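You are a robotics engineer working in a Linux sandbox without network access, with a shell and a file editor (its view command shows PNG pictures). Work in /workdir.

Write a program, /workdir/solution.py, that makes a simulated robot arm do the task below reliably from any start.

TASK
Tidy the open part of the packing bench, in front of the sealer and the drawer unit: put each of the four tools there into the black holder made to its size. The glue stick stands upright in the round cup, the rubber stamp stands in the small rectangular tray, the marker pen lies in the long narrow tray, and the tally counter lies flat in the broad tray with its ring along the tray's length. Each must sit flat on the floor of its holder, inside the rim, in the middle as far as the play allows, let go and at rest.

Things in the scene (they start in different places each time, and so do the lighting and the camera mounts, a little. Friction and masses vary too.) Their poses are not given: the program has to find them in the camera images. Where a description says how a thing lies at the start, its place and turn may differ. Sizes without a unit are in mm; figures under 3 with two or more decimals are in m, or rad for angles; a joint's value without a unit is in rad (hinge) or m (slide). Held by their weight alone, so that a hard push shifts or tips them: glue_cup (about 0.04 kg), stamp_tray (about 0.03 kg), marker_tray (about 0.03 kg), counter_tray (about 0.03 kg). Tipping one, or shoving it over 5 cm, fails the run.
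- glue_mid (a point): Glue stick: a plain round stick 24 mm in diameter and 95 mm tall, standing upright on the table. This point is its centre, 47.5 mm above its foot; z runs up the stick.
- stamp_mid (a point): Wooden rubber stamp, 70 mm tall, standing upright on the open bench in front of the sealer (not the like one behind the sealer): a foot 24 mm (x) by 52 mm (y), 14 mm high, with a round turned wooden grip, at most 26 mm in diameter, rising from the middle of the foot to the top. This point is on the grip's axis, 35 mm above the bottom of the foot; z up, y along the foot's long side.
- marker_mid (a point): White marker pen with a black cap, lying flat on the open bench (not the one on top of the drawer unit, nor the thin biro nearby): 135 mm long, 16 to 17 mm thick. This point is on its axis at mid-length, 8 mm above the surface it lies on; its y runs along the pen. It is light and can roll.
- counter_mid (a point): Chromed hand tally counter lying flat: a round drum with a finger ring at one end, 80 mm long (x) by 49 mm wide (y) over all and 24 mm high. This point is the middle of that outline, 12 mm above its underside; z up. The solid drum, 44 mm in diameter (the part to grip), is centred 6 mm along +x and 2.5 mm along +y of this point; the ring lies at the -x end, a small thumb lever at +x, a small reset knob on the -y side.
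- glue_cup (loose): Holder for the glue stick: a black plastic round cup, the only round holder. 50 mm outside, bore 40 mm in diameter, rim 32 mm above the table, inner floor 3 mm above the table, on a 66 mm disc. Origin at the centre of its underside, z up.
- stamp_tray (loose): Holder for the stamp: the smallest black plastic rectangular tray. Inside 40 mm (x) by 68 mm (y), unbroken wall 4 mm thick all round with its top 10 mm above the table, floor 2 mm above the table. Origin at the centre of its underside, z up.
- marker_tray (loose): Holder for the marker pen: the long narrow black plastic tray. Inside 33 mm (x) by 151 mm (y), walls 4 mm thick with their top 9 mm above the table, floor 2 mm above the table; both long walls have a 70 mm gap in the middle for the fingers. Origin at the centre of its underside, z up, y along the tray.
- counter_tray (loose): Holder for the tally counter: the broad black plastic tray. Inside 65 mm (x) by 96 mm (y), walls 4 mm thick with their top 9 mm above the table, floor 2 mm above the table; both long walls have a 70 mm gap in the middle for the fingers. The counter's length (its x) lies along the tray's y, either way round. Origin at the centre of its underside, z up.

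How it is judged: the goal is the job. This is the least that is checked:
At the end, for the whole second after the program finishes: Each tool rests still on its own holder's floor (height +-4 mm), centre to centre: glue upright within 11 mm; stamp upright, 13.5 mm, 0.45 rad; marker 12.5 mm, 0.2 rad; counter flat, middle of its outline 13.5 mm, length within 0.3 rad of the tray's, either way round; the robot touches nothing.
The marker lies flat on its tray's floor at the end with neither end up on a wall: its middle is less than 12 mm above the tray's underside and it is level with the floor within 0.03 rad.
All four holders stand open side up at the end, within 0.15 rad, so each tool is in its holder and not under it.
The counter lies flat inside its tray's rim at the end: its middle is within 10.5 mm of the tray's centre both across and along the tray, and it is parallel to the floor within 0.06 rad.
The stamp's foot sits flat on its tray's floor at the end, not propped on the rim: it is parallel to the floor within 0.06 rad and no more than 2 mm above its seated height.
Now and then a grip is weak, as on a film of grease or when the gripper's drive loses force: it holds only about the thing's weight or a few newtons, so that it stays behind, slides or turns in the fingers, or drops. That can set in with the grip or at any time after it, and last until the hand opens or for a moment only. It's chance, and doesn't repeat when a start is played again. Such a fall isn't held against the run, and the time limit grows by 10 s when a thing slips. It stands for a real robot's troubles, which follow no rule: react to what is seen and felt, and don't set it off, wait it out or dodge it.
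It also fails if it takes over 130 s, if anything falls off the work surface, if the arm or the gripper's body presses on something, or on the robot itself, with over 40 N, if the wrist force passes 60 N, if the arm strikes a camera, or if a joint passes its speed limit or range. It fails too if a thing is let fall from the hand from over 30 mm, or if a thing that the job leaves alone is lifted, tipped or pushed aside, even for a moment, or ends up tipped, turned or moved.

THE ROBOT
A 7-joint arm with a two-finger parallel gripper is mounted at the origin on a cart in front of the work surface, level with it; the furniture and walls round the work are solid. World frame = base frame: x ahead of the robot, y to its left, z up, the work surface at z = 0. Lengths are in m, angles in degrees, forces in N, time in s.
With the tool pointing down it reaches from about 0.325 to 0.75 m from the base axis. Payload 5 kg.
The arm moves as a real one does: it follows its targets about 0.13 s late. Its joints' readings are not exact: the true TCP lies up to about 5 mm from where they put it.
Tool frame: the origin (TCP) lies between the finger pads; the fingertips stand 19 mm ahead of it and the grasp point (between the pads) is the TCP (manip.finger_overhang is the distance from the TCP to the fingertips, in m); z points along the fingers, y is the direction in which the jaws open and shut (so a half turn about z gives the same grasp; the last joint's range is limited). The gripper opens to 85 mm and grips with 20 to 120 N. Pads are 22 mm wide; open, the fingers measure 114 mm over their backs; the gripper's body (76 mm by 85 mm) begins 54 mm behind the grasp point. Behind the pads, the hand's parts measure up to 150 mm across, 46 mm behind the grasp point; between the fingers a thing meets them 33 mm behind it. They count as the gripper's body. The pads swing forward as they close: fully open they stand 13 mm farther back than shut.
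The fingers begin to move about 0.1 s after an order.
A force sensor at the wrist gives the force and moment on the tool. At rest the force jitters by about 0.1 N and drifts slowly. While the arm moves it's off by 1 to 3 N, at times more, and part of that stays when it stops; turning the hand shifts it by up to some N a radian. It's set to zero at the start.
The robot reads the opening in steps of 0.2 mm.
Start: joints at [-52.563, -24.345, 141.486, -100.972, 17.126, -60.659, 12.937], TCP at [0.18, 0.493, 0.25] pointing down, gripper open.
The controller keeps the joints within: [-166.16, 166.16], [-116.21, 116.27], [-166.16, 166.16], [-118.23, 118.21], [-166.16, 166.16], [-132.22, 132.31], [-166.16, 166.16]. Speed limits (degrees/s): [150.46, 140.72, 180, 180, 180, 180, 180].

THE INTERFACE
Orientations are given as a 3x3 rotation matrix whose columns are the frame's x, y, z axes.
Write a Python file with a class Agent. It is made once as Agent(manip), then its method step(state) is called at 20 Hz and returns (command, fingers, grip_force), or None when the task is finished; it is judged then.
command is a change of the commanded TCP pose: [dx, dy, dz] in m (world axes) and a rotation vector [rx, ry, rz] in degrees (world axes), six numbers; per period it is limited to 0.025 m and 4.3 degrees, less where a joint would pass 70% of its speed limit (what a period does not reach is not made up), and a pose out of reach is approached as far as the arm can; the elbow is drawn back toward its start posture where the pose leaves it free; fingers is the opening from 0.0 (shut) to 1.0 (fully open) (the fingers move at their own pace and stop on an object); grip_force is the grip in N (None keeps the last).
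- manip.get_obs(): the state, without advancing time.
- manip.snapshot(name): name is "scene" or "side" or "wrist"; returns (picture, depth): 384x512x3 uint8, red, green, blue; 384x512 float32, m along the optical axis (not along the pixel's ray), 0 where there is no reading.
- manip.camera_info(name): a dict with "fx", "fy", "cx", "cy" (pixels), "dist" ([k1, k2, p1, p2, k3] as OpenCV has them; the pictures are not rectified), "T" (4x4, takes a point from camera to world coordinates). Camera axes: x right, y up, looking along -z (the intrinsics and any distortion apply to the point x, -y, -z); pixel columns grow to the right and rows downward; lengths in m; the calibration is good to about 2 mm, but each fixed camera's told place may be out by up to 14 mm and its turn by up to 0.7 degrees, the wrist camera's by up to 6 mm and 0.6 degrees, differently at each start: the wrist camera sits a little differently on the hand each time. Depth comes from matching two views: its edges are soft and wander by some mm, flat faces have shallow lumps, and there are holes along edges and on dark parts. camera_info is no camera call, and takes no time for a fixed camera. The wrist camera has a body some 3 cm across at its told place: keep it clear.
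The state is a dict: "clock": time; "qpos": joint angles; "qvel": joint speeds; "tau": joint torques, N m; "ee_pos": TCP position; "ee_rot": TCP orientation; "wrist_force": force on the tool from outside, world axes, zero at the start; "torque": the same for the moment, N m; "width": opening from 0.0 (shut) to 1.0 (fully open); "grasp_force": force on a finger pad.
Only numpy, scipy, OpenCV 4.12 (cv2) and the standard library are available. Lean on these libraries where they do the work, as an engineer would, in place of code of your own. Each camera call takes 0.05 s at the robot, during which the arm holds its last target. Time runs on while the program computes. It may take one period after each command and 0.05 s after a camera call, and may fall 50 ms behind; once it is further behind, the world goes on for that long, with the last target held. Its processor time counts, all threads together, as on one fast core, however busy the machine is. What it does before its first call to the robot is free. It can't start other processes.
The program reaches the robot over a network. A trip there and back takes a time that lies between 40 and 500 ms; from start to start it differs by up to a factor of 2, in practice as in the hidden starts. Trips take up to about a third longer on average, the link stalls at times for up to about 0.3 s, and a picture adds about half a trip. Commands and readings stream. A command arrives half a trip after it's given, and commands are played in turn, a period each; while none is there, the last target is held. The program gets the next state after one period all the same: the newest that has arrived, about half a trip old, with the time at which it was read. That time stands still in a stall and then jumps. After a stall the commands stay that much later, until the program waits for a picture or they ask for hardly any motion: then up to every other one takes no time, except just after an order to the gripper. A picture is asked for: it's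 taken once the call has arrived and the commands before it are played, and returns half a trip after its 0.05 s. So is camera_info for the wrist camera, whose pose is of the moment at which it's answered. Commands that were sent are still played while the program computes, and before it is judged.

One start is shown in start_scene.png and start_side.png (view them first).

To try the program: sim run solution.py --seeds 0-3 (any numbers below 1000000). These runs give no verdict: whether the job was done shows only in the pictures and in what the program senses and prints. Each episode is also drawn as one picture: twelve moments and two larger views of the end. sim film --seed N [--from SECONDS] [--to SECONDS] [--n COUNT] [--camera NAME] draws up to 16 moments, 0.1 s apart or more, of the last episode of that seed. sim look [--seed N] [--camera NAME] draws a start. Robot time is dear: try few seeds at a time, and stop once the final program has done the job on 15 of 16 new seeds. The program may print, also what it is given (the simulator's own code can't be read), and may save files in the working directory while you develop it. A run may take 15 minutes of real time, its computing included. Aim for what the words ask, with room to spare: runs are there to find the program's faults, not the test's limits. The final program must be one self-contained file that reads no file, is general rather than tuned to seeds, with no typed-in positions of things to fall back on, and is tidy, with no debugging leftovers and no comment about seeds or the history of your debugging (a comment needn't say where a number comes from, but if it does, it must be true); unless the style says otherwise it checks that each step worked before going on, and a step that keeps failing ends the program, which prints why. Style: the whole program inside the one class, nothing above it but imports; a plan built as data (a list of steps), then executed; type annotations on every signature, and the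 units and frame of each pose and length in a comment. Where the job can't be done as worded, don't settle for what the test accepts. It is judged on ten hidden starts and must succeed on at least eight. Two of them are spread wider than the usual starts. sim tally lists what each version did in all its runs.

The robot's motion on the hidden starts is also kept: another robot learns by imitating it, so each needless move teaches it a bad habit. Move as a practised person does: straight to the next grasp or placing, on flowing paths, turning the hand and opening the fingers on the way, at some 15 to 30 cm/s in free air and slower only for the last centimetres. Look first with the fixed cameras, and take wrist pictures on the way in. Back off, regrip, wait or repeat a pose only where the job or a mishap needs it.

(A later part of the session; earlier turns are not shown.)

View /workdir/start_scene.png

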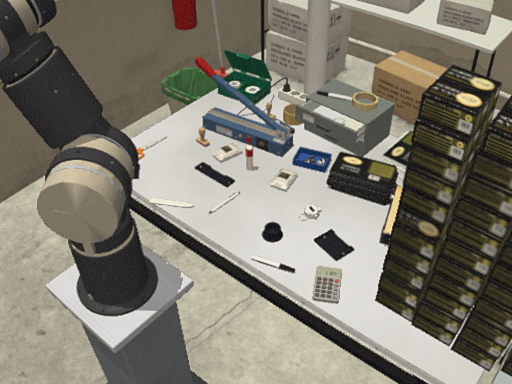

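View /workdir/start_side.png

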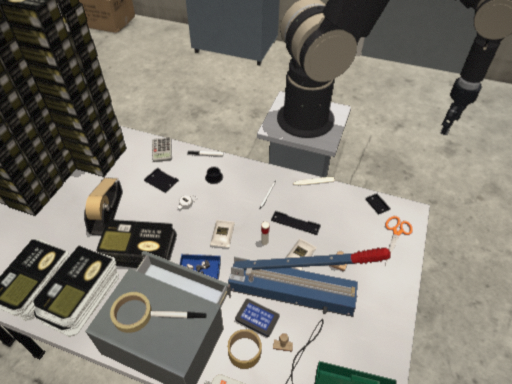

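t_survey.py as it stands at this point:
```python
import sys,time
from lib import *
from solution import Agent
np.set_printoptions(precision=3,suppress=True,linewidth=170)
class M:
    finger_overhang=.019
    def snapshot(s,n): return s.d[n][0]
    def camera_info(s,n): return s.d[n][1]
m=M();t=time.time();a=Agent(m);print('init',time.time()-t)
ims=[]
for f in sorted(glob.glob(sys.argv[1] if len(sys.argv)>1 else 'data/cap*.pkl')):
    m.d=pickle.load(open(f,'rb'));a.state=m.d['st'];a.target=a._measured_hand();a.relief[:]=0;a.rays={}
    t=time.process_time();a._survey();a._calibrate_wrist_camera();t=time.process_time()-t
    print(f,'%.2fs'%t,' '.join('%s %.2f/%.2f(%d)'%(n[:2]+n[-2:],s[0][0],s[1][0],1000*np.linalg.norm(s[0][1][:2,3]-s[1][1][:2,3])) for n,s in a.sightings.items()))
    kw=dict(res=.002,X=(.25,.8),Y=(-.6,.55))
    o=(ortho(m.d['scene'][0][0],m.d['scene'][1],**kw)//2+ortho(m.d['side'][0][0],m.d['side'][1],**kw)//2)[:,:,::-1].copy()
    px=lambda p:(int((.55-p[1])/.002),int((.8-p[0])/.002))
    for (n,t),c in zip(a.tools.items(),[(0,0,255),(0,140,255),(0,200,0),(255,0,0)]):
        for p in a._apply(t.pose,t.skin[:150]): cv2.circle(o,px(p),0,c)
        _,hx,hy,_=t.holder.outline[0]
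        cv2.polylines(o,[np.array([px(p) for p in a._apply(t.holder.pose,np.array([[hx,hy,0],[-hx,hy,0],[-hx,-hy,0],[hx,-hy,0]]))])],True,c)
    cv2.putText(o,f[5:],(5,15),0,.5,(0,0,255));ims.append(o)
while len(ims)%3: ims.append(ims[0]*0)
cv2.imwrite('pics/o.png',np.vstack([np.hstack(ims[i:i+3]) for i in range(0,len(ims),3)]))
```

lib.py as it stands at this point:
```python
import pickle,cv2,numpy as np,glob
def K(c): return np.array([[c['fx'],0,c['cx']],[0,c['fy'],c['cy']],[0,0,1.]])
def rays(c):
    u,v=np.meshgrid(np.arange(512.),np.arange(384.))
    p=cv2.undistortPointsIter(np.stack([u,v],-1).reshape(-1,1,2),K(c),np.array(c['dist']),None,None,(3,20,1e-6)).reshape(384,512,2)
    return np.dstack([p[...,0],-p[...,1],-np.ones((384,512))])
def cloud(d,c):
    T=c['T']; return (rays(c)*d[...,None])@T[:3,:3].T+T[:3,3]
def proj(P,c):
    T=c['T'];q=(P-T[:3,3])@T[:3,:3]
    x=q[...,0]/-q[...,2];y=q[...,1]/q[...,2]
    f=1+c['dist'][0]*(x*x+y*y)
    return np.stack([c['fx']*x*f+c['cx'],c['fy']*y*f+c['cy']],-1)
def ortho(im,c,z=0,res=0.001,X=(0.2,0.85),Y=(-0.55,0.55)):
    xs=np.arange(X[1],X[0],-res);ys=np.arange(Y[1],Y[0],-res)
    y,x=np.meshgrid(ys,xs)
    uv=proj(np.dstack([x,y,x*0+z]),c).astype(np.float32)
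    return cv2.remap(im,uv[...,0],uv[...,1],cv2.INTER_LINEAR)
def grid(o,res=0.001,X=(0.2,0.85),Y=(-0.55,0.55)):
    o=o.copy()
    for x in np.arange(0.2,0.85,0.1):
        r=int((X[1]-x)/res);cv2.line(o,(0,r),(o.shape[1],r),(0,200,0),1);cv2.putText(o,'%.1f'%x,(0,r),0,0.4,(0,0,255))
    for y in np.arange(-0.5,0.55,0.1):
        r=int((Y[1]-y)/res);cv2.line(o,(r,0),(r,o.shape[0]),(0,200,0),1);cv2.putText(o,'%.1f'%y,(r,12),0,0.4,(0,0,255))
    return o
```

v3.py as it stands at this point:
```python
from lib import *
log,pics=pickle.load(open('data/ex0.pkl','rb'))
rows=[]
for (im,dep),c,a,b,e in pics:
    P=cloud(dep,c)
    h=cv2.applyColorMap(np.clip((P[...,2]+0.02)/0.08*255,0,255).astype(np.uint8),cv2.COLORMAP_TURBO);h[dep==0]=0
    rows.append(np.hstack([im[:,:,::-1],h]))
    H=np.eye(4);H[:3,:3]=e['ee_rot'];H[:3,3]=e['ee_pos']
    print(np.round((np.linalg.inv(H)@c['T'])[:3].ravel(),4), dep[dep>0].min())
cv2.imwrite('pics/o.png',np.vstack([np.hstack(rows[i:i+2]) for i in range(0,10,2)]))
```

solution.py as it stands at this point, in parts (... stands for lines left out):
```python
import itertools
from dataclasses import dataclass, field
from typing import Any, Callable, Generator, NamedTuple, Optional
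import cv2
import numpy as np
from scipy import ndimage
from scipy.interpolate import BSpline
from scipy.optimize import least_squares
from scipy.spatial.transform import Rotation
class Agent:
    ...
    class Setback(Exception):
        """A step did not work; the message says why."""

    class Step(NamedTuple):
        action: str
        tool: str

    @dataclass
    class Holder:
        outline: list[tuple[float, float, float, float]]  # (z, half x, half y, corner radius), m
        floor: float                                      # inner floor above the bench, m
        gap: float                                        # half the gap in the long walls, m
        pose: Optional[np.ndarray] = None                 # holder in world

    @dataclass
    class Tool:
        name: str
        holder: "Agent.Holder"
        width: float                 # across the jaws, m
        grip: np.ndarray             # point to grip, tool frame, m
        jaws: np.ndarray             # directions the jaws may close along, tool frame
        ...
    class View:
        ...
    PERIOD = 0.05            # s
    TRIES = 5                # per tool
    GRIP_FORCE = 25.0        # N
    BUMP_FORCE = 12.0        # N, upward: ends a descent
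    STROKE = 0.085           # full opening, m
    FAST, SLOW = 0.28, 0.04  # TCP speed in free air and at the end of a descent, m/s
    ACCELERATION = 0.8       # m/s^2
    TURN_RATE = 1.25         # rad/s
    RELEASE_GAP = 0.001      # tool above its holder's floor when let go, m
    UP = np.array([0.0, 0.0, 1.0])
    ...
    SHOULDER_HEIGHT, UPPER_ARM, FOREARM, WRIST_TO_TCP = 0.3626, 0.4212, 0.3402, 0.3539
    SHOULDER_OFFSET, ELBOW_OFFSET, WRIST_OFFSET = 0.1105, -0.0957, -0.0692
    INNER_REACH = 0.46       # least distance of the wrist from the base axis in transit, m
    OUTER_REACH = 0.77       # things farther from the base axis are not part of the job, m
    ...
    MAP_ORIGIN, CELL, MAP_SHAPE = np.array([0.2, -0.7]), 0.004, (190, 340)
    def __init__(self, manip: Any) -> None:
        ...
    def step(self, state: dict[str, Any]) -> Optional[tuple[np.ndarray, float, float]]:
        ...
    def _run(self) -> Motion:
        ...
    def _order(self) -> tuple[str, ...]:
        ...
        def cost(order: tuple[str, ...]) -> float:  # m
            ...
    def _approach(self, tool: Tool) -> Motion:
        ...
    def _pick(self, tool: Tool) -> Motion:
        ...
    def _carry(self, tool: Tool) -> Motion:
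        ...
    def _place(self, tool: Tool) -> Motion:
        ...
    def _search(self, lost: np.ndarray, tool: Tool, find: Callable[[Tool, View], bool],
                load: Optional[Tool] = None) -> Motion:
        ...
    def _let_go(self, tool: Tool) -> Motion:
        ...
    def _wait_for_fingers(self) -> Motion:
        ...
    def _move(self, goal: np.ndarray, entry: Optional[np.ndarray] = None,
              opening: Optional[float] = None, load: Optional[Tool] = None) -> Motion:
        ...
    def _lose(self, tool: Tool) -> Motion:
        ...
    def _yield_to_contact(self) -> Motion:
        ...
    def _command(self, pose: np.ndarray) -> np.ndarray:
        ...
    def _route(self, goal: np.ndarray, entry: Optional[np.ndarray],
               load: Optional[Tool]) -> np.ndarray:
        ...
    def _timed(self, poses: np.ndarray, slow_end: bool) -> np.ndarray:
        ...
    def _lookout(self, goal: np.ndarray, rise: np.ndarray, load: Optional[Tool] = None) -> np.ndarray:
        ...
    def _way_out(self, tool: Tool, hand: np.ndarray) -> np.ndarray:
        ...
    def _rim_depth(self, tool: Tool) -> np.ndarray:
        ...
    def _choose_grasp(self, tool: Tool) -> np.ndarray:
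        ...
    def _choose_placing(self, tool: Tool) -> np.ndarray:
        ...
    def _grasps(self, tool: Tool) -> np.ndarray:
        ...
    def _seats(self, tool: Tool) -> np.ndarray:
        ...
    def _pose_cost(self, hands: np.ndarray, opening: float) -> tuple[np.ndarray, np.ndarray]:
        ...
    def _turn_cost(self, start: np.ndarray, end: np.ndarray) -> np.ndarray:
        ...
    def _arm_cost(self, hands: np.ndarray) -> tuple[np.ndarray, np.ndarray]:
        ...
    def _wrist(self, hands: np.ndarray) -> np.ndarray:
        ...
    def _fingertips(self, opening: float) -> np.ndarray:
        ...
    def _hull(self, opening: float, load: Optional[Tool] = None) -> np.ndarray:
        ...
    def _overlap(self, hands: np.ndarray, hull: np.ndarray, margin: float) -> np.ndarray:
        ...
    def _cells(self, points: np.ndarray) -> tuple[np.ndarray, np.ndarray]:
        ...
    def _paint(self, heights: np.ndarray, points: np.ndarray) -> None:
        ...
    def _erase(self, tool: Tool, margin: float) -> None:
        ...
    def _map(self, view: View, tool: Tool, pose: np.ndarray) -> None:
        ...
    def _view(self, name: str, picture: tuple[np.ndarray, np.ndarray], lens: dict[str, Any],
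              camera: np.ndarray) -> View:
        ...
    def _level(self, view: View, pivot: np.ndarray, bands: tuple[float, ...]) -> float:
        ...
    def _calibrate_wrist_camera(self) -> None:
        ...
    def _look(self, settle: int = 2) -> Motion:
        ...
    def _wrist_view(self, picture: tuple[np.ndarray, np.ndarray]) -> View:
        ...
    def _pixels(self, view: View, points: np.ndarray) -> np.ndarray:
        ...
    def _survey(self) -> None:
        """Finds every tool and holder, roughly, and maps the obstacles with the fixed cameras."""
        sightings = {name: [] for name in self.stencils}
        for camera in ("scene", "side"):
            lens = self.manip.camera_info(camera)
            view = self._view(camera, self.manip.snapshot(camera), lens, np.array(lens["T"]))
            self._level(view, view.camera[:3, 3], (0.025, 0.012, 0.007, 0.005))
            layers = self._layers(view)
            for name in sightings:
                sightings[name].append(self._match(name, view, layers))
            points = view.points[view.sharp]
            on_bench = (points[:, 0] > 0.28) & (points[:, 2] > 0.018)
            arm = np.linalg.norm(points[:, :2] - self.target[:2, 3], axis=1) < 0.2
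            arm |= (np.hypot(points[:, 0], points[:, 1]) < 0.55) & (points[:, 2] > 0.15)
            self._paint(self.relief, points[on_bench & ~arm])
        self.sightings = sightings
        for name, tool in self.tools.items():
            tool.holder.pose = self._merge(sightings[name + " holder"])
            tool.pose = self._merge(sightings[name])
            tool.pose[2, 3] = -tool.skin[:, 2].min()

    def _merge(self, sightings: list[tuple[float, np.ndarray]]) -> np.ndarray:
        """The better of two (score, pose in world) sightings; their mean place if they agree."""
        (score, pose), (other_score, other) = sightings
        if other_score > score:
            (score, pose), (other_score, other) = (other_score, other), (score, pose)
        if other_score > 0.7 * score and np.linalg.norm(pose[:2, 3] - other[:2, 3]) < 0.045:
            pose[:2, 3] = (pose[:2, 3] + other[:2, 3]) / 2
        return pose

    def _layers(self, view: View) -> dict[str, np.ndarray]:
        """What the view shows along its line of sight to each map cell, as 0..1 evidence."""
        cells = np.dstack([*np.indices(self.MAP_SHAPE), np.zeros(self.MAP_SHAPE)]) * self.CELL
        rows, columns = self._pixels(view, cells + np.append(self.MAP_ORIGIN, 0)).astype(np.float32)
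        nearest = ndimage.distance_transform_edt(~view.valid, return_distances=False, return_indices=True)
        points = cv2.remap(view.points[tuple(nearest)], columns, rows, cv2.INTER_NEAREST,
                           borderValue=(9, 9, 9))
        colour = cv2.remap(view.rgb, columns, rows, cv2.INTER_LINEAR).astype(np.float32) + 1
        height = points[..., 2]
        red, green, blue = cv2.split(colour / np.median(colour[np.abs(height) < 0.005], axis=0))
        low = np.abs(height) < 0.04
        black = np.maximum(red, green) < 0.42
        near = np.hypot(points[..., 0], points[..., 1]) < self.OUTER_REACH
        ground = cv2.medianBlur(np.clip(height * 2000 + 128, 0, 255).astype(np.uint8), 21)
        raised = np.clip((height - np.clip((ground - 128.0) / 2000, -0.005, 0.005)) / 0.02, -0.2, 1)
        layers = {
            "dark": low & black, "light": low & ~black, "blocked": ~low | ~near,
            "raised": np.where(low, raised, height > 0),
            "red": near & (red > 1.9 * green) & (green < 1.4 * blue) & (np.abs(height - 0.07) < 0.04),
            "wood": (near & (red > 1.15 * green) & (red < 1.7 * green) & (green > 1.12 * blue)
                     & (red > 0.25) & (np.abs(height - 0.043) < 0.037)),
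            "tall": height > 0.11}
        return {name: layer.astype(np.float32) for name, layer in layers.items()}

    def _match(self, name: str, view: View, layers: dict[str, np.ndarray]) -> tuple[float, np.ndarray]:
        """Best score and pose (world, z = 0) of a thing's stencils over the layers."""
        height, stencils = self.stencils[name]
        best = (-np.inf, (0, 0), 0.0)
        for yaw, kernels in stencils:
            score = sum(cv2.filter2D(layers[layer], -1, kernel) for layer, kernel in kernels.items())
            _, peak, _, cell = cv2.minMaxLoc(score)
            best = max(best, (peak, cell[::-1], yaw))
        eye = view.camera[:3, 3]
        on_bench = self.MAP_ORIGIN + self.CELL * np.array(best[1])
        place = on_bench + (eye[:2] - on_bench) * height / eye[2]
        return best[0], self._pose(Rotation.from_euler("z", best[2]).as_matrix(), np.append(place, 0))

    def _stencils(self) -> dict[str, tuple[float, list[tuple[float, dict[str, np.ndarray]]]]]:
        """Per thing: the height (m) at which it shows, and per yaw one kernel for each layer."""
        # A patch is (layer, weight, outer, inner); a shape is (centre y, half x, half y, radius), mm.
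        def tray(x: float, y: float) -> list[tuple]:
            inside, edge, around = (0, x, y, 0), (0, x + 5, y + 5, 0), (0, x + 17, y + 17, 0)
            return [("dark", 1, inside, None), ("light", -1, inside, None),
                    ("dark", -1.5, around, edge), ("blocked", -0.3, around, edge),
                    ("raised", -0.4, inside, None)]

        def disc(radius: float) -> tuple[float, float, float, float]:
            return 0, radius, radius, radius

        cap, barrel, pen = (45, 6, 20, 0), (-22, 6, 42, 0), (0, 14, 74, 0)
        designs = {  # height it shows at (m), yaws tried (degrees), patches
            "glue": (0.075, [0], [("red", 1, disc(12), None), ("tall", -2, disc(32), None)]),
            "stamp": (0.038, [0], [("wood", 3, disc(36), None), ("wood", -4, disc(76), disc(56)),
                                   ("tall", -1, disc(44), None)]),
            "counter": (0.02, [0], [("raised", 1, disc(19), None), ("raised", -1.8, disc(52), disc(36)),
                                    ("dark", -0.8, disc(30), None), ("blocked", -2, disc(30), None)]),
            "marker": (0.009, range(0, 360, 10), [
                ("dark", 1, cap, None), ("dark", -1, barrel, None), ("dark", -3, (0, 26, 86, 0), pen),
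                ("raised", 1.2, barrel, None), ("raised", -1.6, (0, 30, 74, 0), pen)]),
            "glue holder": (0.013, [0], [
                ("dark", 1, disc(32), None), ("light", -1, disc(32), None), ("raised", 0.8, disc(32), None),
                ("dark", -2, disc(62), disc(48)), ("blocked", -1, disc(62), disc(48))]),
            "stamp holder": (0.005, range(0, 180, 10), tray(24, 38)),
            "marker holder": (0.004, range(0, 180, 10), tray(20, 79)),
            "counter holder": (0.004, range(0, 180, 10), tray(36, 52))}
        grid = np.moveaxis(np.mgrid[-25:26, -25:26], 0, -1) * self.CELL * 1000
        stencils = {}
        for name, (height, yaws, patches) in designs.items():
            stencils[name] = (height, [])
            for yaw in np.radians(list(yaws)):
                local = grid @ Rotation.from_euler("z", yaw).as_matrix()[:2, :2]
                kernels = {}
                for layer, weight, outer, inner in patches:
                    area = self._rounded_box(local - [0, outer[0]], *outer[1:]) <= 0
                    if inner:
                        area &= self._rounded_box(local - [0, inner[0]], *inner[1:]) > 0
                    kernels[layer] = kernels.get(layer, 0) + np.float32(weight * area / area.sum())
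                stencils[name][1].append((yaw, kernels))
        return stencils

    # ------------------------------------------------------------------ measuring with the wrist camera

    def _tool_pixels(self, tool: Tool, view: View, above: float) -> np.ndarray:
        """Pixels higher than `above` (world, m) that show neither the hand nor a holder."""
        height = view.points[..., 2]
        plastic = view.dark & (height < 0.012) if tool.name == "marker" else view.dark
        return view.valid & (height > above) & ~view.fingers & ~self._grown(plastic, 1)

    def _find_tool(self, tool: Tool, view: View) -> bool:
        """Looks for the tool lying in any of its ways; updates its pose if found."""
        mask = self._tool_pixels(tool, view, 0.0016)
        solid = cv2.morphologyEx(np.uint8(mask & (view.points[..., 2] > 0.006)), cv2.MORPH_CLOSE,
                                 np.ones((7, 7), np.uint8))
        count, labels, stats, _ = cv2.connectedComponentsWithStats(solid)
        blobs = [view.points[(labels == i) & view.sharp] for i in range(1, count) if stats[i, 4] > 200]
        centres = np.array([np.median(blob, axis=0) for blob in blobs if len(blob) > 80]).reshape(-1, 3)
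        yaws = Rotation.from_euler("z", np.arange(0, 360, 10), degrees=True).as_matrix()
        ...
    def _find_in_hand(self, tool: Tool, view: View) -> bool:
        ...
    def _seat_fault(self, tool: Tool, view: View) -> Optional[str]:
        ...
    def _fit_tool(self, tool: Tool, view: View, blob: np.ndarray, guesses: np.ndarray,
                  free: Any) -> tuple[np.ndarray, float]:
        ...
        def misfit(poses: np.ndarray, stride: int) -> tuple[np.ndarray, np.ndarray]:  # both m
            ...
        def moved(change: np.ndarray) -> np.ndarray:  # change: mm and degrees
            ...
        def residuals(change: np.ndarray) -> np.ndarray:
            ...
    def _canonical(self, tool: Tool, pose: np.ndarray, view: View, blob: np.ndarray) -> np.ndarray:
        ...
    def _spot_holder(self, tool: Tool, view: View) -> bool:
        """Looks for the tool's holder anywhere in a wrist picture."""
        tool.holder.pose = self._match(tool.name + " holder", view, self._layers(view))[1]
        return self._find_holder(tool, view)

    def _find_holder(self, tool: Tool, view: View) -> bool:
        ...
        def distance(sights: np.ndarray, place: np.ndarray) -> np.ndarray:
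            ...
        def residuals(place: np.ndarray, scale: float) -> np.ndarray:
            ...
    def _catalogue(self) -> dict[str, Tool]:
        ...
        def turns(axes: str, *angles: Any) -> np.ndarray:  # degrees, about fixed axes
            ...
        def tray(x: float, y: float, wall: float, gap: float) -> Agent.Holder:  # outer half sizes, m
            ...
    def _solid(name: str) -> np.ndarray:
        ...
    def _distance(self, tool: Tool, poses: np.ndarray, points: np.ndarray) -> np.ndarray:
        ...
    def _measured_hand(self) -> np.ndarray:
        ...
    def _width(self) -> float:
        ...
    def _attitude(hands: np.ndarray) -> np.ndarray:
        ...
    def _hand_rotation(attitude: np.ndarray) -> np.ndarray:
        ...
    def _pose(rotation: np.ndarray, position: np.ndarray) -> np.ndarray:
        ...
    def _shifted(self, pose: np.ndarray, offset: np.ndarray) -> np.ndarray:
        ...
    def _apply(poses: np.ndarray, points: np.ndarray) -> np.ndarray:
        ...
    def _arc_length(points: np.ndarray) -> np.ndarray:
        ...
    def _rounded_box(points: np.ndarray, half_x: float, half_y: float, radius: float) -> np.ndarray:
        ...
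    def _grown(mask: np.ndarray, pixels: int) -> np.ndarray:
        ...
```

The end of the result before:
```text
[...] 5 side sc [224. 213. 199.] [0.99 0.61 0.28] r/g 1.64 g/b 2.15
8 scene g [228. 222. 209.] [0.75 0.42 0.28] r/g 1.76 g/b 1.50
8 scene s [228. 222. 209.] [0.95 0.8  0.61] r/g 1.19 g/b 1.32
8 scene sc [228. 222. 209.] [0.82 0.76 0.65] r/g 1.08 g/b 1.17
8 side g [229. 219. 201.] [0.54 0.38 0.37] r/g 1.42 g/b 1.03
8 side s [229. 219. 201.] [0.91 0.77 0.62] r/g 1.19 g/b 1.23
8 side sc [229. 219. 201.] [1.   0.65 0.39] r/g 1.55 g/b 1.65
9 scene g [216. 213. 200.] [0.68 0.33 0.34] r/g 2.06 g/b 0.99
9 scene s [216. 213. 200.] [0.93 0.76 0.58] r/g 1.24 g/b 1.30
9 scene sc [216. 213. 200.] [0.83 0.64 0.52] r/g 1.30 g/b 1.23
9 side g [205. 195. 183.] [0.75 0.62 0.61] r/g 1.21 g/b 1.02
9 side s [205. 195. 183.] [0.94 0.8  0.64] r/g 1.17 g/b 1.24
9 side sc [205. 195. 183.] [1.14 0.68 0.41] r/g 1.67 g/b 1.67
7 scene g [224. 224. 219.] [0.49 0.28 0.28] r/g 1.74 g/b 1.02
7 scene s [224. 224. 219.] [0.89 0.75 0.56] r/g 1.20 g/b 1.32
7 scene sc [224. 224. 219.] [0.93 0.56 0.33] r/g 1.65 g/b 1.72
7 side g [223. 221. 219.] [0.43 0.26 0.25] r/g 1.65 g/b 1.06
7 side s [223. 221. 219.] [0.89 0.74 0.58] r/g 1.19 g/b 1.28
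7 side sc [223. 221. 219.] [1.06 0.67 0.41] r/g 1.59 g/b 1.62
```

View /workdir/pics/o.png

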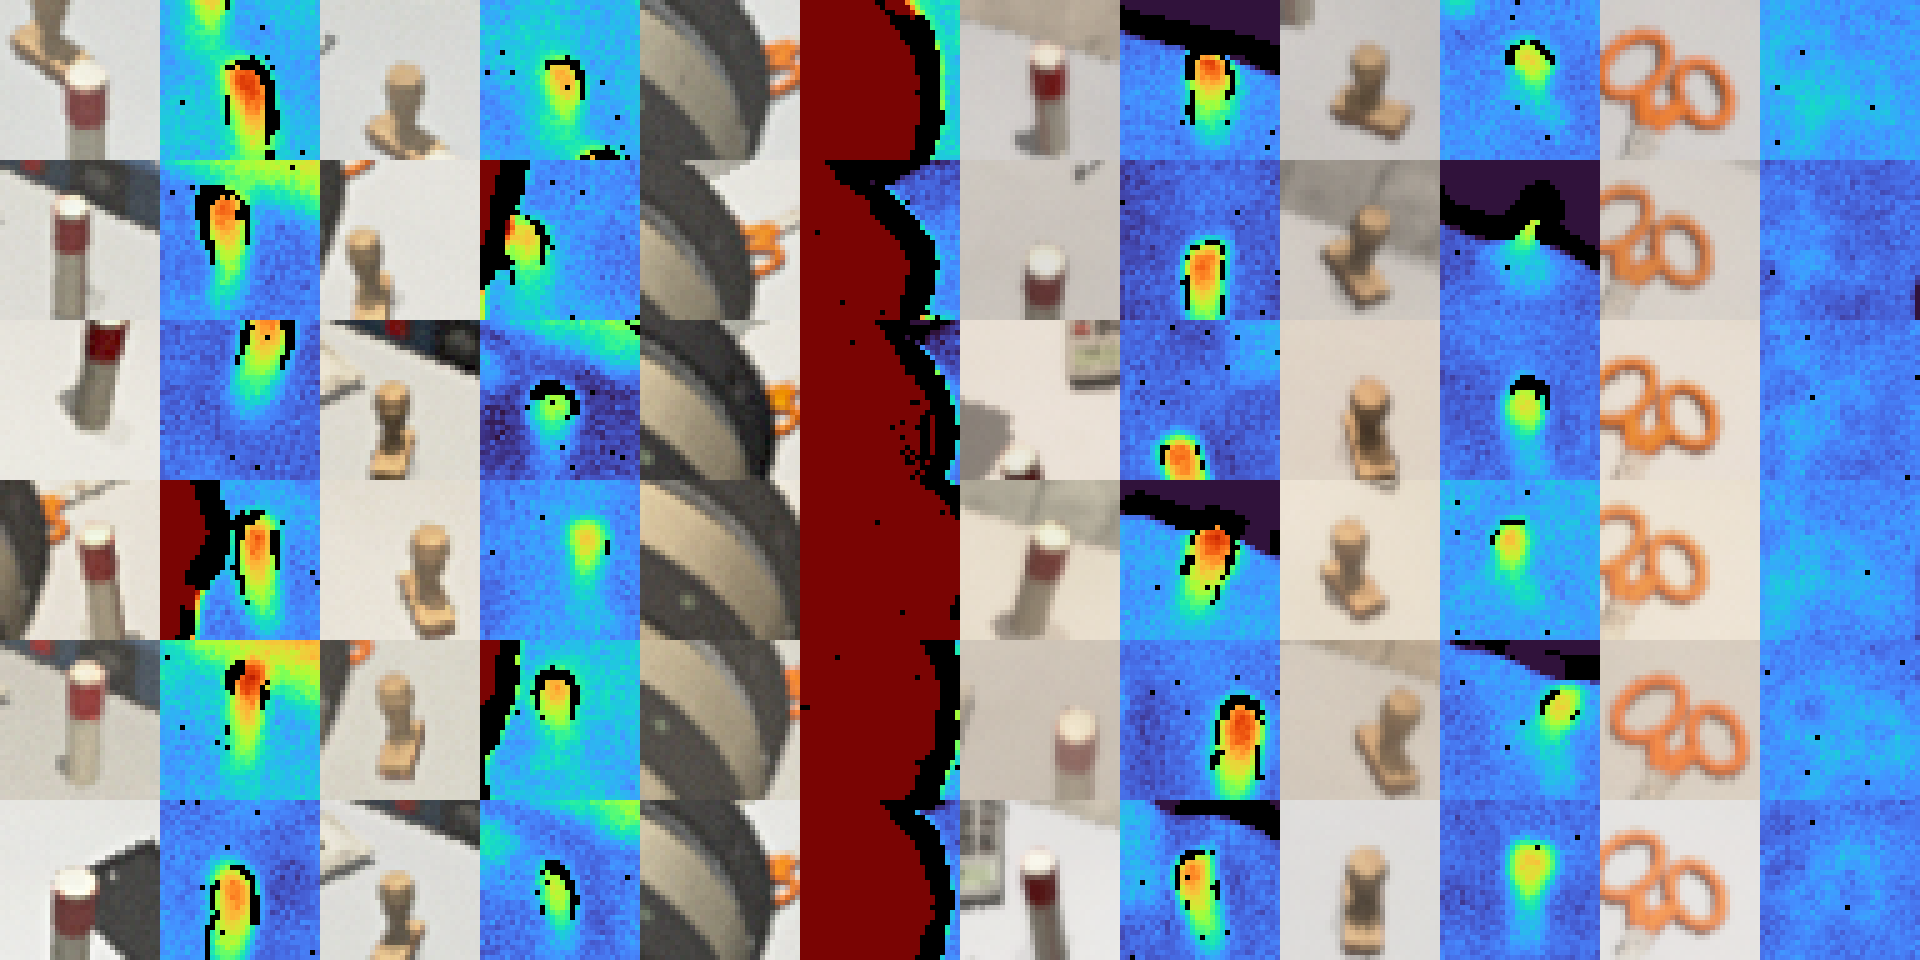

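```bash
cd /workdir; cat > p1.py <<'E'
s=open('solution.py').read()
a=s.index('    def _layers(');b=s.index('    # ------------------------------------------------------------------ measuring with')
s=s[:a]+'''    def _layers(self, view: View) -> dict[str, np.ndarray]:
        """What the view shows along its line of sight to each map cell, as evidence up to 1."""
        cells = np.dstack([*np.indices(self.MAP_SHAPE), np.zeros(self.MAP_SHAPE)]) * self.CELL
        rows, columns = self._pixels(view, cells + np.append(self.MAP_ORIGIN, 0)).astype(np.float32)
        nearest = ndimage.distance_transform_edt(~view.valid, return_distances=False, return_indices=True)
        points = cv2.remap(view.points[tuple(nearest)], columns, rows, cv2.INTER_NEAREST,
                           borderValue=(9, 9, 9))
        colour = cv2.remap(view.rgb, columns, rows, cv2.INTER_LINEAR).astype(np.float32) + 1
        height = points[..., 2]
        colour /= np.median(colour[np.abs(height) < 0.005], axis=0)  # the bench becomes white
        hue, saturation, value = cv2.split(cv2.cvtColor(colour, cv2.COLOR_RGB2HSV))  # hue in degrees
        near = np.hypot(points[..., 0], points[..., 1]) < self.OUTER_REACH
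        low, black = (height > -0.012) & (height < 0.04), value < 0.42
        ground = cv2.medianBlur(np.clip(height * 2000 + 128, 0, 255).astype(np.uint8), 21)
        ground = np.clip((ground - 128.0) / 2000, -0.005, 0.005)  # the depth's lumps
        raised = np.where(low, np.clip((height - ground) / 0.02, -0.2, 1), height > 0)
        layers = {
            "dark": low & black, "light": low & ~black, "blocked": ~low | ~near, "tall": height > 0.11,
            "raised": raised, "bump": near & low & ~black & (raised > 0.6),
            "red": (near & ((hue < 14) | (hue > 340)) & (saturation > 0.15) & (value > 0.2)
                    & (np.abs(height - 0.07) < 0.04)),
            "wood": (near & (np.abs(hue - 33) < 13) & (np.abs(saturation - 0.38) < 0.18) & (value > 0.2)
                     & (np.abs(height - 0.04) < 0.045)),
            "orange": (np.abs(hue - 25) < 10) & (saturation > 0.56) & (value > 0.7)}
        return {name: layer.astype(np.float32) for name, layer in layers.items()}

    def _match(self, name: str, view: View, layers: dict[str, np.ndarray]) -> tuple[float, np.ndarray]:
        """Best score and pose (world, z = 0) of a thing's stencil over the layers."""
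        stencil = self.stencils[name]
        cells = np.argwhere(cv2.erode(layers[stencil.anchor], np.ones((2, 2))))
        if len(cells) > 600:
            cells = cells[cells.sum(1) % 2 == 0]
        if not len(cells):
            return -np.inf, np.eye(4)
        score = 0
        for layer, kernels in stencil.kernels.items():
            padded = np.pad(layers[layer], kernels.shape[1] // 2, mode="edge")
            windows = np.lib.stride_tricks.sliding_window_view(padded, kernels.shape[1:])[tuple(cells.T)]
            score = score + np.tensordot(windows, kernels, axes=([1, 2], [1, 2]))
        cell, turn = np.unravel_index(score.argmax(), score.shape)
        eye, rotation = view.camera[:3, 3], Rotation.from_euler("z", stencil.yaws[turn]).as_matrix()
        on_bench = self.MAP_ORIGIN + self.CELL * cells[cell]
        place = on_bench + (eye[:2] - on_bench) * stencil.height / eye[2] + stencil.middle * rotation[:2, 1]
        return score.max(), self._pose(rotation, np.append(place, 0))

    def _stencils(self) -> dict[str, Stencil]:
        """How each thing looks from above in the layers of evidence."""
        # A patch is (layer, weight, area, hole in it); an area is (centre y, half x, half y, radius), mm.
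        def tray(x: float, y: float) -> list[tuple]:
            inside, edge, around = (0, x, y, 0), (0, x + 5, y + 5, 0), (0, x + 17, y + 17, 0)
            return [("dark", 1, inside, None), ("light", -1, inside, None), ("raised", -0.4, inside, None),
                    ("dark", -1.5, around, edge), ("blocked", -0.3, around, edge)]

        def disc(radius: float) -> tuple[float, float, float, float]:
            return 0, radius, radius, radius

        cap, barrel, pen, beside = (0, 6, 20, 0), (-67, 6, 42, 0), (-45, 14, 74, 0), (-45, 28, 84, 0)
        designs = {  # height and middle (m), yaws (degrees), patches with the anchor's first
            "glue": (0.075, 0, [0], [("red", 1, disc(14), None), ("tall", -2, disc(24), None)]),
            "stamp": (0.032, 0, [0], [("wood", 3, disc(36), None), ("wood", -4, disc(76), disc(56)),
                                      ("raised", 1, disc(36), None), ("orange", -6, disc(36), None),
                                      ("tall", -1.5, disc(44), None)]),
            "counter": (0.02, 0, [0], [
                ("bump", 0, disc(19), None), ("raised", 1, disc(19), None), ("raised", -1.8, disc(52), disc(36)),
                ("dark", -0.8, disc(30), None), ("blocked", -2, disc(30), None), ("wood", -2, disc(30), None)]),
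            "marker": (0.009, -0.045, range(0, 360, 10), [
                ("dark", 1, cap, None), ("dark", -1, barrel, None), ("dark", -3, beside, pen),
                ("raised", 1.2, barrel, None), ("raised", -1.2, beside, pen), ("blocked", -2, pen, None)]),
            "glue holder": (0.013, 0, [0], [
                ("dark", 1, disc(32), None), ("light", -1, disc(32), None), ("raised", 0.8, disc(32), None),
                ("dark", -2, disc(62), disc(48)), ("blocked", -1, disc(62), disc(48))]),
            "stamp holder": (0.005, 0, range(0, 180, 10), tray(24, 38)),
            "marker holder": (0.004, 0, range(0, 180, 10), tray(20, 79)),
            "counter holder": (0.004, 0, range(0, 180, 10), tray(36, 52))}
        stencils = {}
        for name, (height, middle, yaws, patches) in designs.items():
            size = int(max(np.hypot(x, abs(centre) + y) for _, _, (centre, x, y, _), _ in patches)
                       / (1000 * self.CELL)) + 1
            grid = np.moveaxis(np.mgrid[-size:size + 1, -size:size + 1], 0, -1) * self.CELL * 1000
            yaws = np.radians(list(yaws))
            local = grid[None] @ Rotation.from_euler("z", yaws).as_matrix()[:, None, :2, :2]
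            kernels = {}
            for layer, weight, area, hole in patches:
                inside = self._rounded_box(local - [0, area[0]], *area[1:]) <= 0
                if hole:
                    inside &= self._rounded_box(local - [0, hole[0]], *hole[1:]) > 0
                share = inside / inside.sum((1, 2), keepdims=True)
                kernels[layer] = kernels.get(layer, 0) + np.float32(weight * share)
            stencils[name] = self.Stencil(patches[0][0], height, middle, yaws, kernels)
        return stencils

'''+s[b:]
s=s.replace('''    @dataclass
    class Holder:''','''    class Stencil(NamedTuple):
        anchor: str                      # layer on whose cells it is tried
        height: float                    # of what it matches, above the bench, m
        middle: float                    # the thing's middle along the stencil's y, m
        yaws: np.ndarray                 # about world z
        kernels: dict[str, np.ndarray]   # per layer, one for each yaw

    @dataclass
    class Holder:''')
open('solution.py','w').write(s)
E
python3 p1.py; OPENBLAS_NUM_THREADS=1 python3 t_survey.py
```

View /workdir/pics/o.png

```text
init 0.46925878524780273
data/cap00.pkl 0.24s glue 0.95/1.00(45) stmp 1.64/1.95(15) coer 0.72/0.46(366) maer 1.19/1.27(14) gler 1.28/1.21(15) ster 0.81/0.83(10) maer 0.67/0.66(9) coer 0.65/0.82(15)
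data/cap01.pkl 0.22s glue 0.89/0.95(15) stmp 1.35/1.99(22) coer 1.00/0.84(8) maer 1.31/1.30(3) gler 1.34/1.29(6) ster 0.88/0.87(7) maer 0.88/0.80(7) coer 0.62/0.94(19)
data/cap02.pkl 0.21s glue 1.00/0.97(21) stmp 2.07/2.05(14) coer 0.85/0.69(8) maer 1.05/1.48(9) gler 1.17/1.31(10) ster 0.65/0.85(516) maer 0.75/0.80(9) coer 0.85/0.02(245)
data/cap03.pkl 0.21s glue 0.95/0.95(12) stmp 1.75/1.78(6) coer 0.89/1.00(3) maer 1.42/1.23(3) gler 1.25/1.25(6) ster 0.89/0.58(205) maer 0.71/0.70(3) coer 0.85/0.89(4)
data/cap04.pkl 0.22s glue 1.00/0.84(18) stmp 1.54/1.78(7) coer 0.82/0.89(12) maer 1.40/1.00(9) gler 1.25/1.19(14) ster 0.81/0.66(9) maer 0.74/0.70(12) coer 0.92/-0.06(611)
data/cap05.pkl 0.26s glue 0.97/0.92(10) stmp 1.55/1.62(6) coer 0.92/0.86(9) maer 1.33/0.88(15) gler 1.22/1.26(8) ster 0.78/0.62(233) maer 0.77/0.77(6) coer 0.85/0.86(6)
data/cap06.pkl 0.21s glue 0.89/0.92(18) stmp 1.64/1.93(9) coer 0.99/0.96(5) maer 1.30/1.30(4) gler 1.27/1.26(12) ster 0.83/0.85(4) maer 0.72/0.77(8) coer 0.64/0.81(9)
data/cap07.pkl 0.21s glue 1.00/0.95(15) stmp 1.29/1.53(6) coer 0.90/1.02(1) maer 1.44/1.33(8) gler 1.31/1.27(6) ster 0.76/0.73(4) maer 0.73/0.43(7) coer 0.68/0.83(5)
data/cap08.pkl 0.22s glue 0.97/0.92(8) stmp 1.50/1.53(2) coer 0.82/0.94(2) maer 1.40/1.04(7) gler 1.30/1.22(0) ster 0.80/0.49(305) maer 0.69/0.67(2) coer 0.77/-0.08(745)
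data/cap09.pkl 0.21s glue 1.00/0.78(11) stmp 1.34/1.70(5) coer 0.84/0.88(3) maer 1.40/1.07(6) gler 1.21/0.94(3) ster 0.68/0.47(13) maer 0.72/0.12(8) coer 0.63/0.64(8)
data/cap10.pkl 0.25s glue 0.84/0.89(14) stmp 1.79/1.67(7) coer 0.99/0.99(7) maer 0.72/1.32(548) gler 1.21/0.74(517) ster 0.83/0.66(8) maer 0.73/0.64(9) coer 0.86/0.76(7)
data/cap11.pkl 0.22s glue 1.00/0.95(21) stmp 1.92/2.09(15) coer 0.69/0.98(16) maer 1.11/0.65(453) gler 1.42/1.29(15) ster 0.80/0.53(33) maer 0.79/0.20(25) coer 0.91/0.83(16)
```

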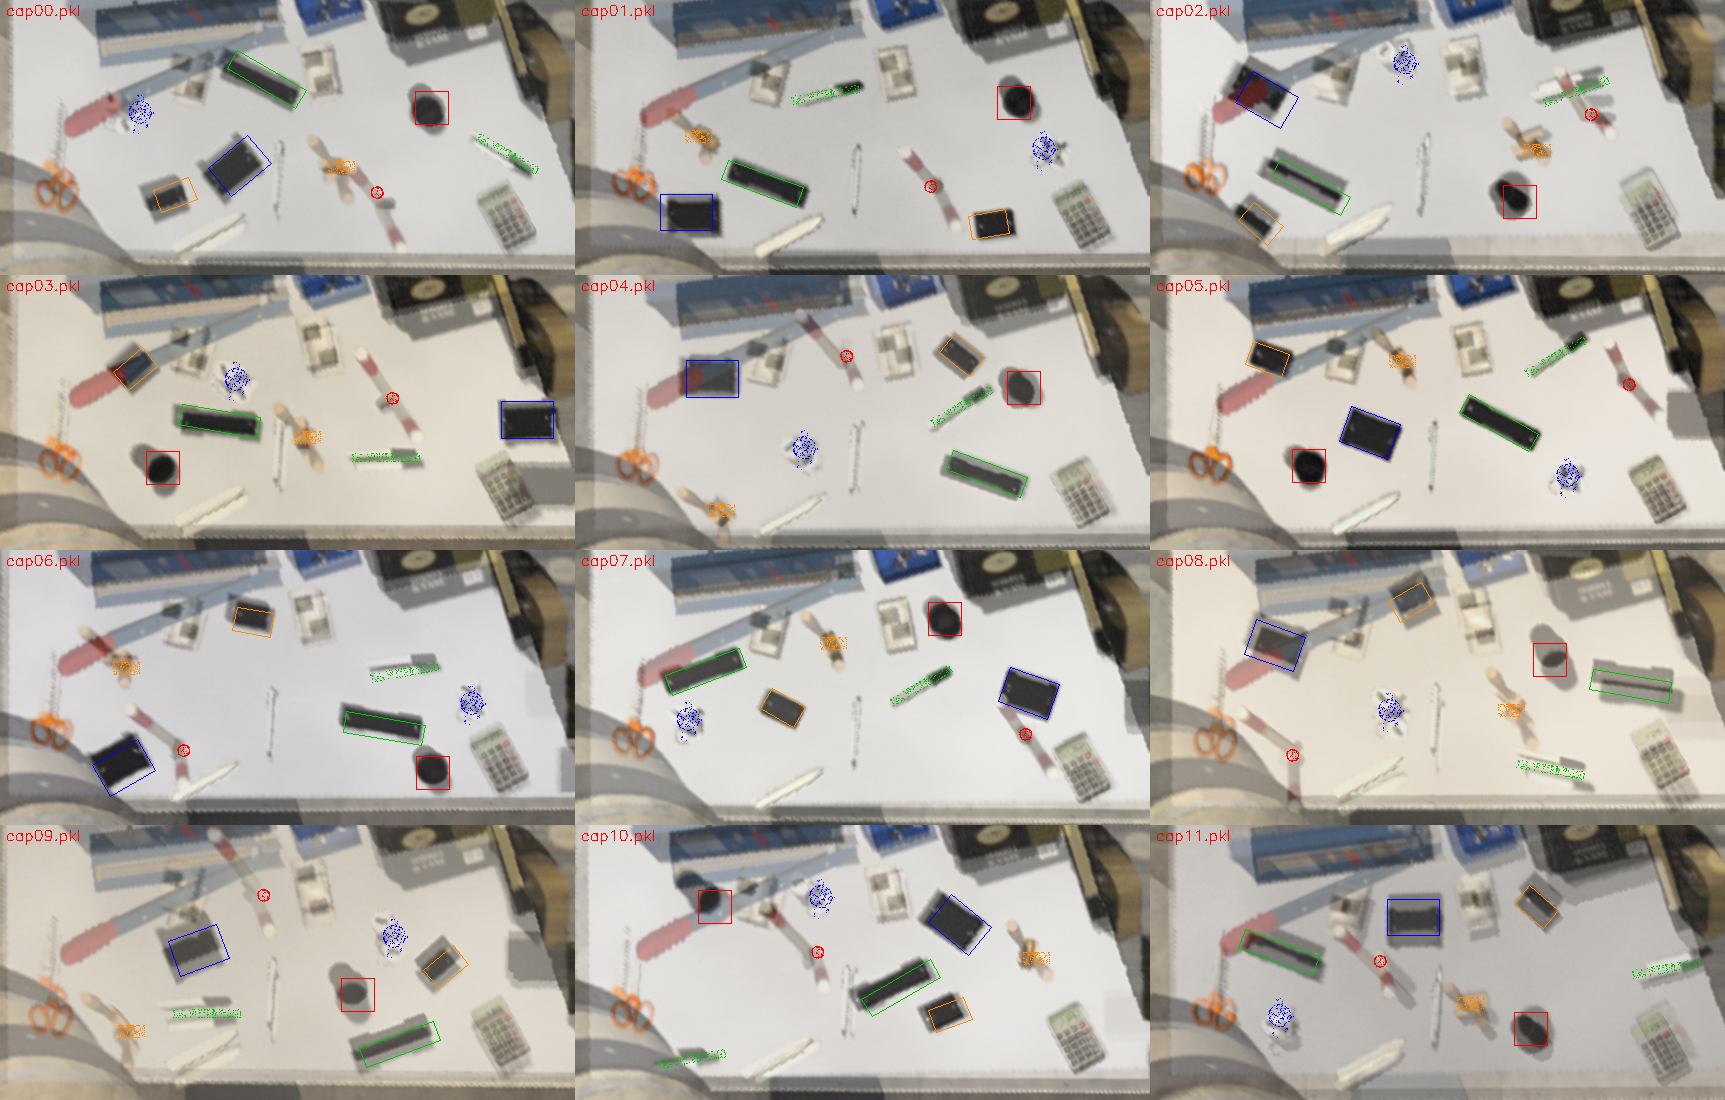

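```bash
cd /workdir; cat > p2.py <<'E'
s=open('solution.py').read()
a=s.index('        sightings = {name: [] for name');b=s.index('    def _merge(')
s=s[:a]+'''        views = []
        for camera in ("scene", "side"):
            lens = self.manip.camera_info(camera)
            view = self._view(camera, self.manip.snapshot(camera), lens, np.array(lens["T"]))
            self._level(view, view.camera[:3, 3], (0.025, 0.012, 0.007, 0.005))
            views.append((view, self._layers(view)))
            points = view.points[view.sharp]
            on_bench = (points[:, 0] > 0.28) & (points[:, 2] > 0.018)
            arm = np.linalg.norm(points[:, :2] - self.target[:2, 3], axis=1) < 0.2
            arm |= (np.hypot(points[:, 0], points[:, 1]) < 0.55) & (points[:, 2] > 0.15)
            self._paint(self.relief, points[on_bench & ~arm])
        found, self.sightings = {}, {}
        for name in self.stencils:  # the most distinctive first; a place is given out once
            taken = [pose[:2, 3] for pose in found.values()]
            self.sightings[name] = [self._match(name, view, layers, taken) for view, layers in views]
            found[name] = self._merge(self.sightings[name])
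        for name, tool in self.tools.items():
            tool.holder.pose = found[name + " holder"]
            tool.pose = self._shifted(found[name], -tool.skin[:, 2].min() * self.UP)

'''+s[b:]
s=s.replace('''    def _match(self, name: str, view: View, layers: dict[str, np.ndarray]) -> tuple[float, np.ndarray]:
        """Best score and pose (world, z = 0) of a thing's stencil over the layers."""''','''    def _match(self, name: str, view: View, layers: dict[str, np.ndarray],
               taken: list[np.ndarray]) -> tuple[float, np.ndarray]:
        """Best score and pose (world, z = 0) of a thing's stencil, away from `taken` (world x, y)."""''')
s=s.replace('''        cell, turn = np.unravel_index(score.argmax(), score.shape)
        eye, rotation = view.camera[:3, 3], Rotation.from_euler("z", stencil.yaws[turn]).as_matrix()
        on_bench = self.MAP_ORIGIN + self.CELL * cells[cell]
        place = on_bench + (eye[:2] - on_bench) * stencil.height / eye[2] + stencil.middle * rotation[:2, 1]
        return score.max(), self._pose(rotation, np.append(place, 0))
''','''        places, eye = self.MAP_ORIGIN + self.CELL * cells, view.camera[:3, 3]
        places += (eye[:2] - places) * stencil.height / eye[2]
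        for place in taken:
            score[np.linalg.norm(places - place, axis=1) < 0.04] -= 1
        cell, turn = np.unravel_index(score.argmax(), score.shape)
        rotation = Rotation.from_euler("z", stencil.yaws[turn]).as_matrix()
        return score.max(), self._pose(rotation, np.append(places[cell], 0) + stencil.middle * rotation[:, 1])
''')
s=s.replace('view, self._layers(view))[1]','view, self._layers(view), [])[1]')
a=s.index('            "counter": (0.02, 0, [0], [');b=s.index('            "glue holder": (0.013');c=s.index('        stencils = {}\n')
tools=s[a:b]
s=s[:a]+'''            "glue holder": (0.013, 0, [0], [
                ("dark", 1, disc(32), None), ("light", -1, disc(32), None), ("raised", 0.8, disc(32), None),
                ("dark", -2, disc(62), disc(48)), ("blocked", -1, disc(62), disc(48))]),
            "marker holder": (0.004, 0, range(0, 180, 10), tray(20, 79)),
            "counter holder": (0.004, 0, range(0, 180, 10), tray(36, 52)),
            "stamp holder": (0.005, 0, range(0, 180, 10), tray(24, 38)),
'''+tools.rstrip(',\n')+'}\n'+s[c:]
s=s.replace("value < 0.42","value < 0.46")
open('solution.py','w').write(s)
E
python3 p2.py; export OPENBLAS_NUM_THREADS=1; python3 t_survey.py; cat > t_wrist.py <<'E'
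import time
from lib import *
from solution import Agent
np.set_printoptions(precision=4,suppress=True,linewidth=170)
class M:
    finger_overhang=.019
    def snapshot(s,n): return s.d[n][0]
    def camera_info(s,n): return s.d[n][1]
m=M();a=Agent(m)
m.d=pickle.load(open('data/cap00.pkl','rb'));a.state=m.d['st'];a.target=a._measured_hand();a._survey();a._calibrate_wrist_camera();print(a.mount)
log,pics=pickle.load(open('data/ex0.pkl','rb'))
yaw=lambda p:np.degrees(np.arctan2(p[1,0],p[0,0]))
for i,kind,n in [(1,'t','counter'),(2,'t','counter'),(3,'h','stamp'),(4,'h','stamp'),(3,'h','counter'),(4,'h','counter'),(5,'h','marker'),(6,'t','stamp'),(7,'t','stamp'),(7,'t','glue'),(8,'h','glue'),(9,'t','marker'),(6,'t','marker'),(5,'t','counter'),(9,'t','glue')]:
    pic,c,_,_,e=pics[i];a.state=e;a.target=a._measured_hand();t0=time.process_time();v=a._wrist_view(pic);t1=time.process_time();T=a.tools[n]
    old=(T.pose if kind=='t' else T.holder.pose).copy()
    ok=a._find_tool(T,v) if kind=='t' else a._find_holder(T,v)
    p=T.pose if kind=='t' else T.holder.pose
    print(i,kind,n,ok,p[:3,3],'yaw %.1f'%yaw(p),'zz %.2f'%p[2,2],'moved',(p-old)[:2,3],'%.3f %.3f'%(t1-t0,time.process_time()-t1),a.last_fit[1:3] if kind=='t' else a.last_holder[:2])
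    a._arm_cost(a._measured_hand()[None]);j=np.abs(a._q[0,:,2]-e['qpos'][2]).argmin();print('     ',a._q[0,j].round(),e['qpos'].round())
E
python3 t_wrist.py
```

```text
init 0.4687793254852295
data/cap00.pkl 0.29s glue 0.95/1.00(45) stmp 1.64/1.95(15) gler 1.30/1.25(15) maer 0.71/0.68(9) coer 0.71/0.83(15) ster 0.89/0.86(10) coer 0.72/0.46(366) maer 1.35/1.31(8)
data/cap01.pkl 0.29s glue 0.89/0.95(15) stmp 1.35/1.99(22) gler 1.35/1.31(6) maer 0.90/0.84(7) coer 0.64/0.98(19) ster 0.91/0.90(7) coer 0.98/0.84(9) maer 1.30/1.37(5)
data/cap02.pkl 0.22s glue 1.00/0.97(21) stmp 2.07/2.05(14) gler 1.19/1.35(12) maer 0.76/0.81(9) coer 0.87/0.06(245) ster 0.38/0.89(148) coer 0.85/0.69(8) maer 1.05/1.51(19)
data/cap03.pkl 0.28s glue 0.95/0.95(12) stmp 1.75/1.78(6) gler 1.26/1.25(3) maer 0.72/0.73(1) coer 0.85/0.91(4) ster 0.89/0.45(160) coer 0.87/0.96(3) maer 1.44/1.23(0)
data/cap04.pkl 0.26s glue 1.00/0.84(18) stmp 1.54/1.78(7) gler 1.28/1.21(13) maer 0.78/0.77(12) coer 0.96/-0.04(29) ster 0.84/0.73(9) coer 0.82/0.89(12) maer 1.44/1.07(9)
data/cap05.pkl 0.29s glue 0.97/0.92(10) stmp 1.55/1.62(6) gler 1.23/1.27(8) maer 0.81/0.80(6) coer 0.86/0.87(6) ster 0.82/0.44(524) coer 0.91/0.80(10) maer 1.33/0.91(11)
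data/cap06.pkl 0.26s glue 0.89/0.92(18) stmp 1.64/1.93(9) gler 1.29/1.27(9) maer 0.77/0.80(6) coer 0.67/0.82(9) ster 0.88/0.88(4) coer 0.98/0.95(7) maer 1.38/1.37(4)
data/cap07.pkl 0.26s glue 1.00/0.95(15) stmp 1.29/1.53(6) gler 1.32/1.29(9) maer 0.79/0.48(7) coer 0.72/0.86(5) ster 0.83/0.85(4) coer 0.89/1.02(1) maer 1.44/1.37(8)
data/cap08.pkl 0.25s glue 0.97/0.92(8) stmp 1.50/1.53(2) gler 1.31/1.25(0) maer 0.75/0.73(2) coer 0.83/-0.13(758) ster 0.85/0.38(514) coer 0.82/0.94(2) maer 1.43/1.14(7)
data/cap09.pkl 0.21s glue 1.00/0.78(11) stmp 1.34/1.70(5) gler 1.26/1.19(4) maer 0.80/0.56(4) coer 0.78/0.72(8) ster 0.78/0.67(5) coer 0.84/0.88(3) maer 1.40/1.28(6)
data/cap10.pkl 0.25s glue 0.84/0.89(14) stmp 1.79/1.67(7) gler 1.22/0.78(508) maer 0.73/0.69(7) coer 0.85/0.81(7) ster 0.83/0.73(8) coer 0.99/0.99(7) maer 0.76/1.32(375)
data/cap11.pkl 0.23s glue 1.00/0.95(21) stmp 1.92/2.09(15) gler 1.43/1.34(15) maer 0.83/0.28(27) coer 0.92/0.93(16) ster 0.82/0.64(16) coer 0.69/0.98(16) maer 1.11/0.69(27)
[[-0.0008  0.9479  0.3185  0.0852]
 [ 1.      0.0005  0.0009 -0.0152]
 [ 0.0006  0.3185 -0.9479 -0.1217]
 [ 0.      0.      0.      1.    ]]
1 t counter True [0.5702 0.2951 0.012 ] yaw -63.3 zz 1.00 moved [0.0004 0.0284] 0.011 0.025 (np.float64(0.9925), np.float64(1.0))
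      [-110.  -49.  150.  -86.   28.  -53.  -69.] [-114.  -46.  158.  -81.   19.  -57.  -61.]
2 t counter True [0.57   0.2961 0.012 ] yaw -63.2 zz 1.00 moved [-0.0003  0.0011] 0.007 0.021 (np.float64(0.9975), np.float64(1.0))
      [-110.  -55.  150.  -89.   35.  -46. -124.] [-116.  -50.  162.  -82.   18.  -50. -110.]
3 h stamp True [0.4042 0.2086 0.    ] yaw 19.0 zz 1.00 moved [-0.006   0.0089] 0.006 0.010 (np.float64(1.0), np.int64(153))
      [ -89.  -40.  132. -126.   52.  -37.  -85.] [ -91.  -35.  135. -117.   38.  -42.  -70.]
4 h stamp True [0.4042 0.2086 0.    ] yaw 18.6 zz 1.00 moved [0. 0.] 0.007 0.012 (np.float64(0.9503105590062112), np.int64(153))
      [-101.  -50.  123. -128.   68.  -44.  -47.] [-103.  -47.  120. -116.   55.  -51.  -34.]
3 h counter True [0.4641 0.0779 0.    ] yaw 39.4 zz 1.00 moved [-0.0039  0.0073] 0.006 0.010 (np.float64(0.8282828282828283), np.int64(82))
      [ -89.  -40.  132. -126.   52.  -37.  -85.] [ -91.  -35.  135. -117.   38.  -42.  -70.]
4 h counter True [0.4631 0.0785 0.    ] yaw 39.0 zz 1.00 moved [-0.0009  0.0006] 0.007 0.010 (np.float64(1.0), np.int64(222))
      [-101.  -50.  123. -128.   68.  -44.  -47.] [-103.  -47.  120. -116.   55.  -51.  -34.]
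5 h marker True [0.6377 0.0235 0.    ] yaw 154.1 zz 1.00 moved [-0.0036  0.0067] 0.006 0.011 (np.float64(1.0), np.int64(272))
      [-123.  -63.  123.  -97.   63.  -57.    5.] [-126.  -57.  127.  -87.   50.  -62.   19.]
6 t stamp True [ 0.4597 -0.1278  0.035 ] yaw 175.4 zz 1.00 moved [-0.0059  0.0055] 0.007 0.021 (np.float64(0.9825), np.float64(1.0))
      [-128.  -35.  132. -125.   42.  -39.  -26.] [-129.  -33.  133. -117.   34.  -45.  -18.]
7 t stamp True [ 0.4602 -0.1273  0.035 ] yaw -4.7 zz 1.00 moved [0.0005 0.0005] 0.007 0.023 (np.float64(1.0), np.float64(1.0))
      [-138.  -56.  114. -129.   74.  -52.  -14.] [-138.  -46.  115. -118.   54.  -53.    6.]
7 t glue True [ 0.3904 -0.2145  0.0475] yaw 28.4 zz 1.00 moved [-0.024  -0.0096] 0.007 0.024 (np.float64(0.9975), np.float64(1.0))
      [-138.  -56.  114. -129.   74.  -52.  -14.] [-138.  -46.  115. -118.   54.  -53.    6.]
8 h glue True [ 0.5778 -0.3092  0.    ] yaw -0.0 zz 1.00 moved [-0.0067  0.0049] 0.006 0.011 (np.float64(1.0), np.int64(117))
      [-159.  -65.  123.  -86.   60.  -62.   40.] [-160.  -64.  122.  -75.   54.  -70.   49.]
9 t marker True [ 0.4903 -0.4571  0.008 ] yaw -31.8 zz 1.00 moved [-0.0041  0.0025] 0.007 0.024 (np.float64(0.99), np.float64(0.97))
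      [-165.  -70.  114.  -96.   70.  -64.   98.] [-166.  -66.  114.  -84.   61.  -70.  110.]
6 t marker True [0.332  0.1155 0.0016] yaw -151.5 zz 1.00 moved [-0.1583  0.5726] 0.007 0.108 (np.float64(0.9275), np.float64(0.975))
      [-128.  -35.  132. -125.   42.  -39.  -26.] [-129.  -33.  133. -117.   34.  -45.  -18.]
5 t counter True [0.5699 0.2977 0.012 ] yaw -66.8 zz 1.00 moved [-0.0001  0.0015] 0.006 0.025 (np.float64(0.9875), np.float64(1.0))
      [-123.  -63.  123.  -97.   63.  -57.    5.] [-126.  -57.  127.  -87.   50.  -62.   19.]
9 t glue False [ 0.3904 -0.2145  0.0475] yaw 28.4 zz 1.00 moved [0. 0.] 0.006 0.093 (np.float64(0.0025), np.float64(0.74))
      [-165.  -70.  114.  -96.   70.  -64.   98.] [-166.  -66.  114.  -84.   61.  -70.  110.]
```

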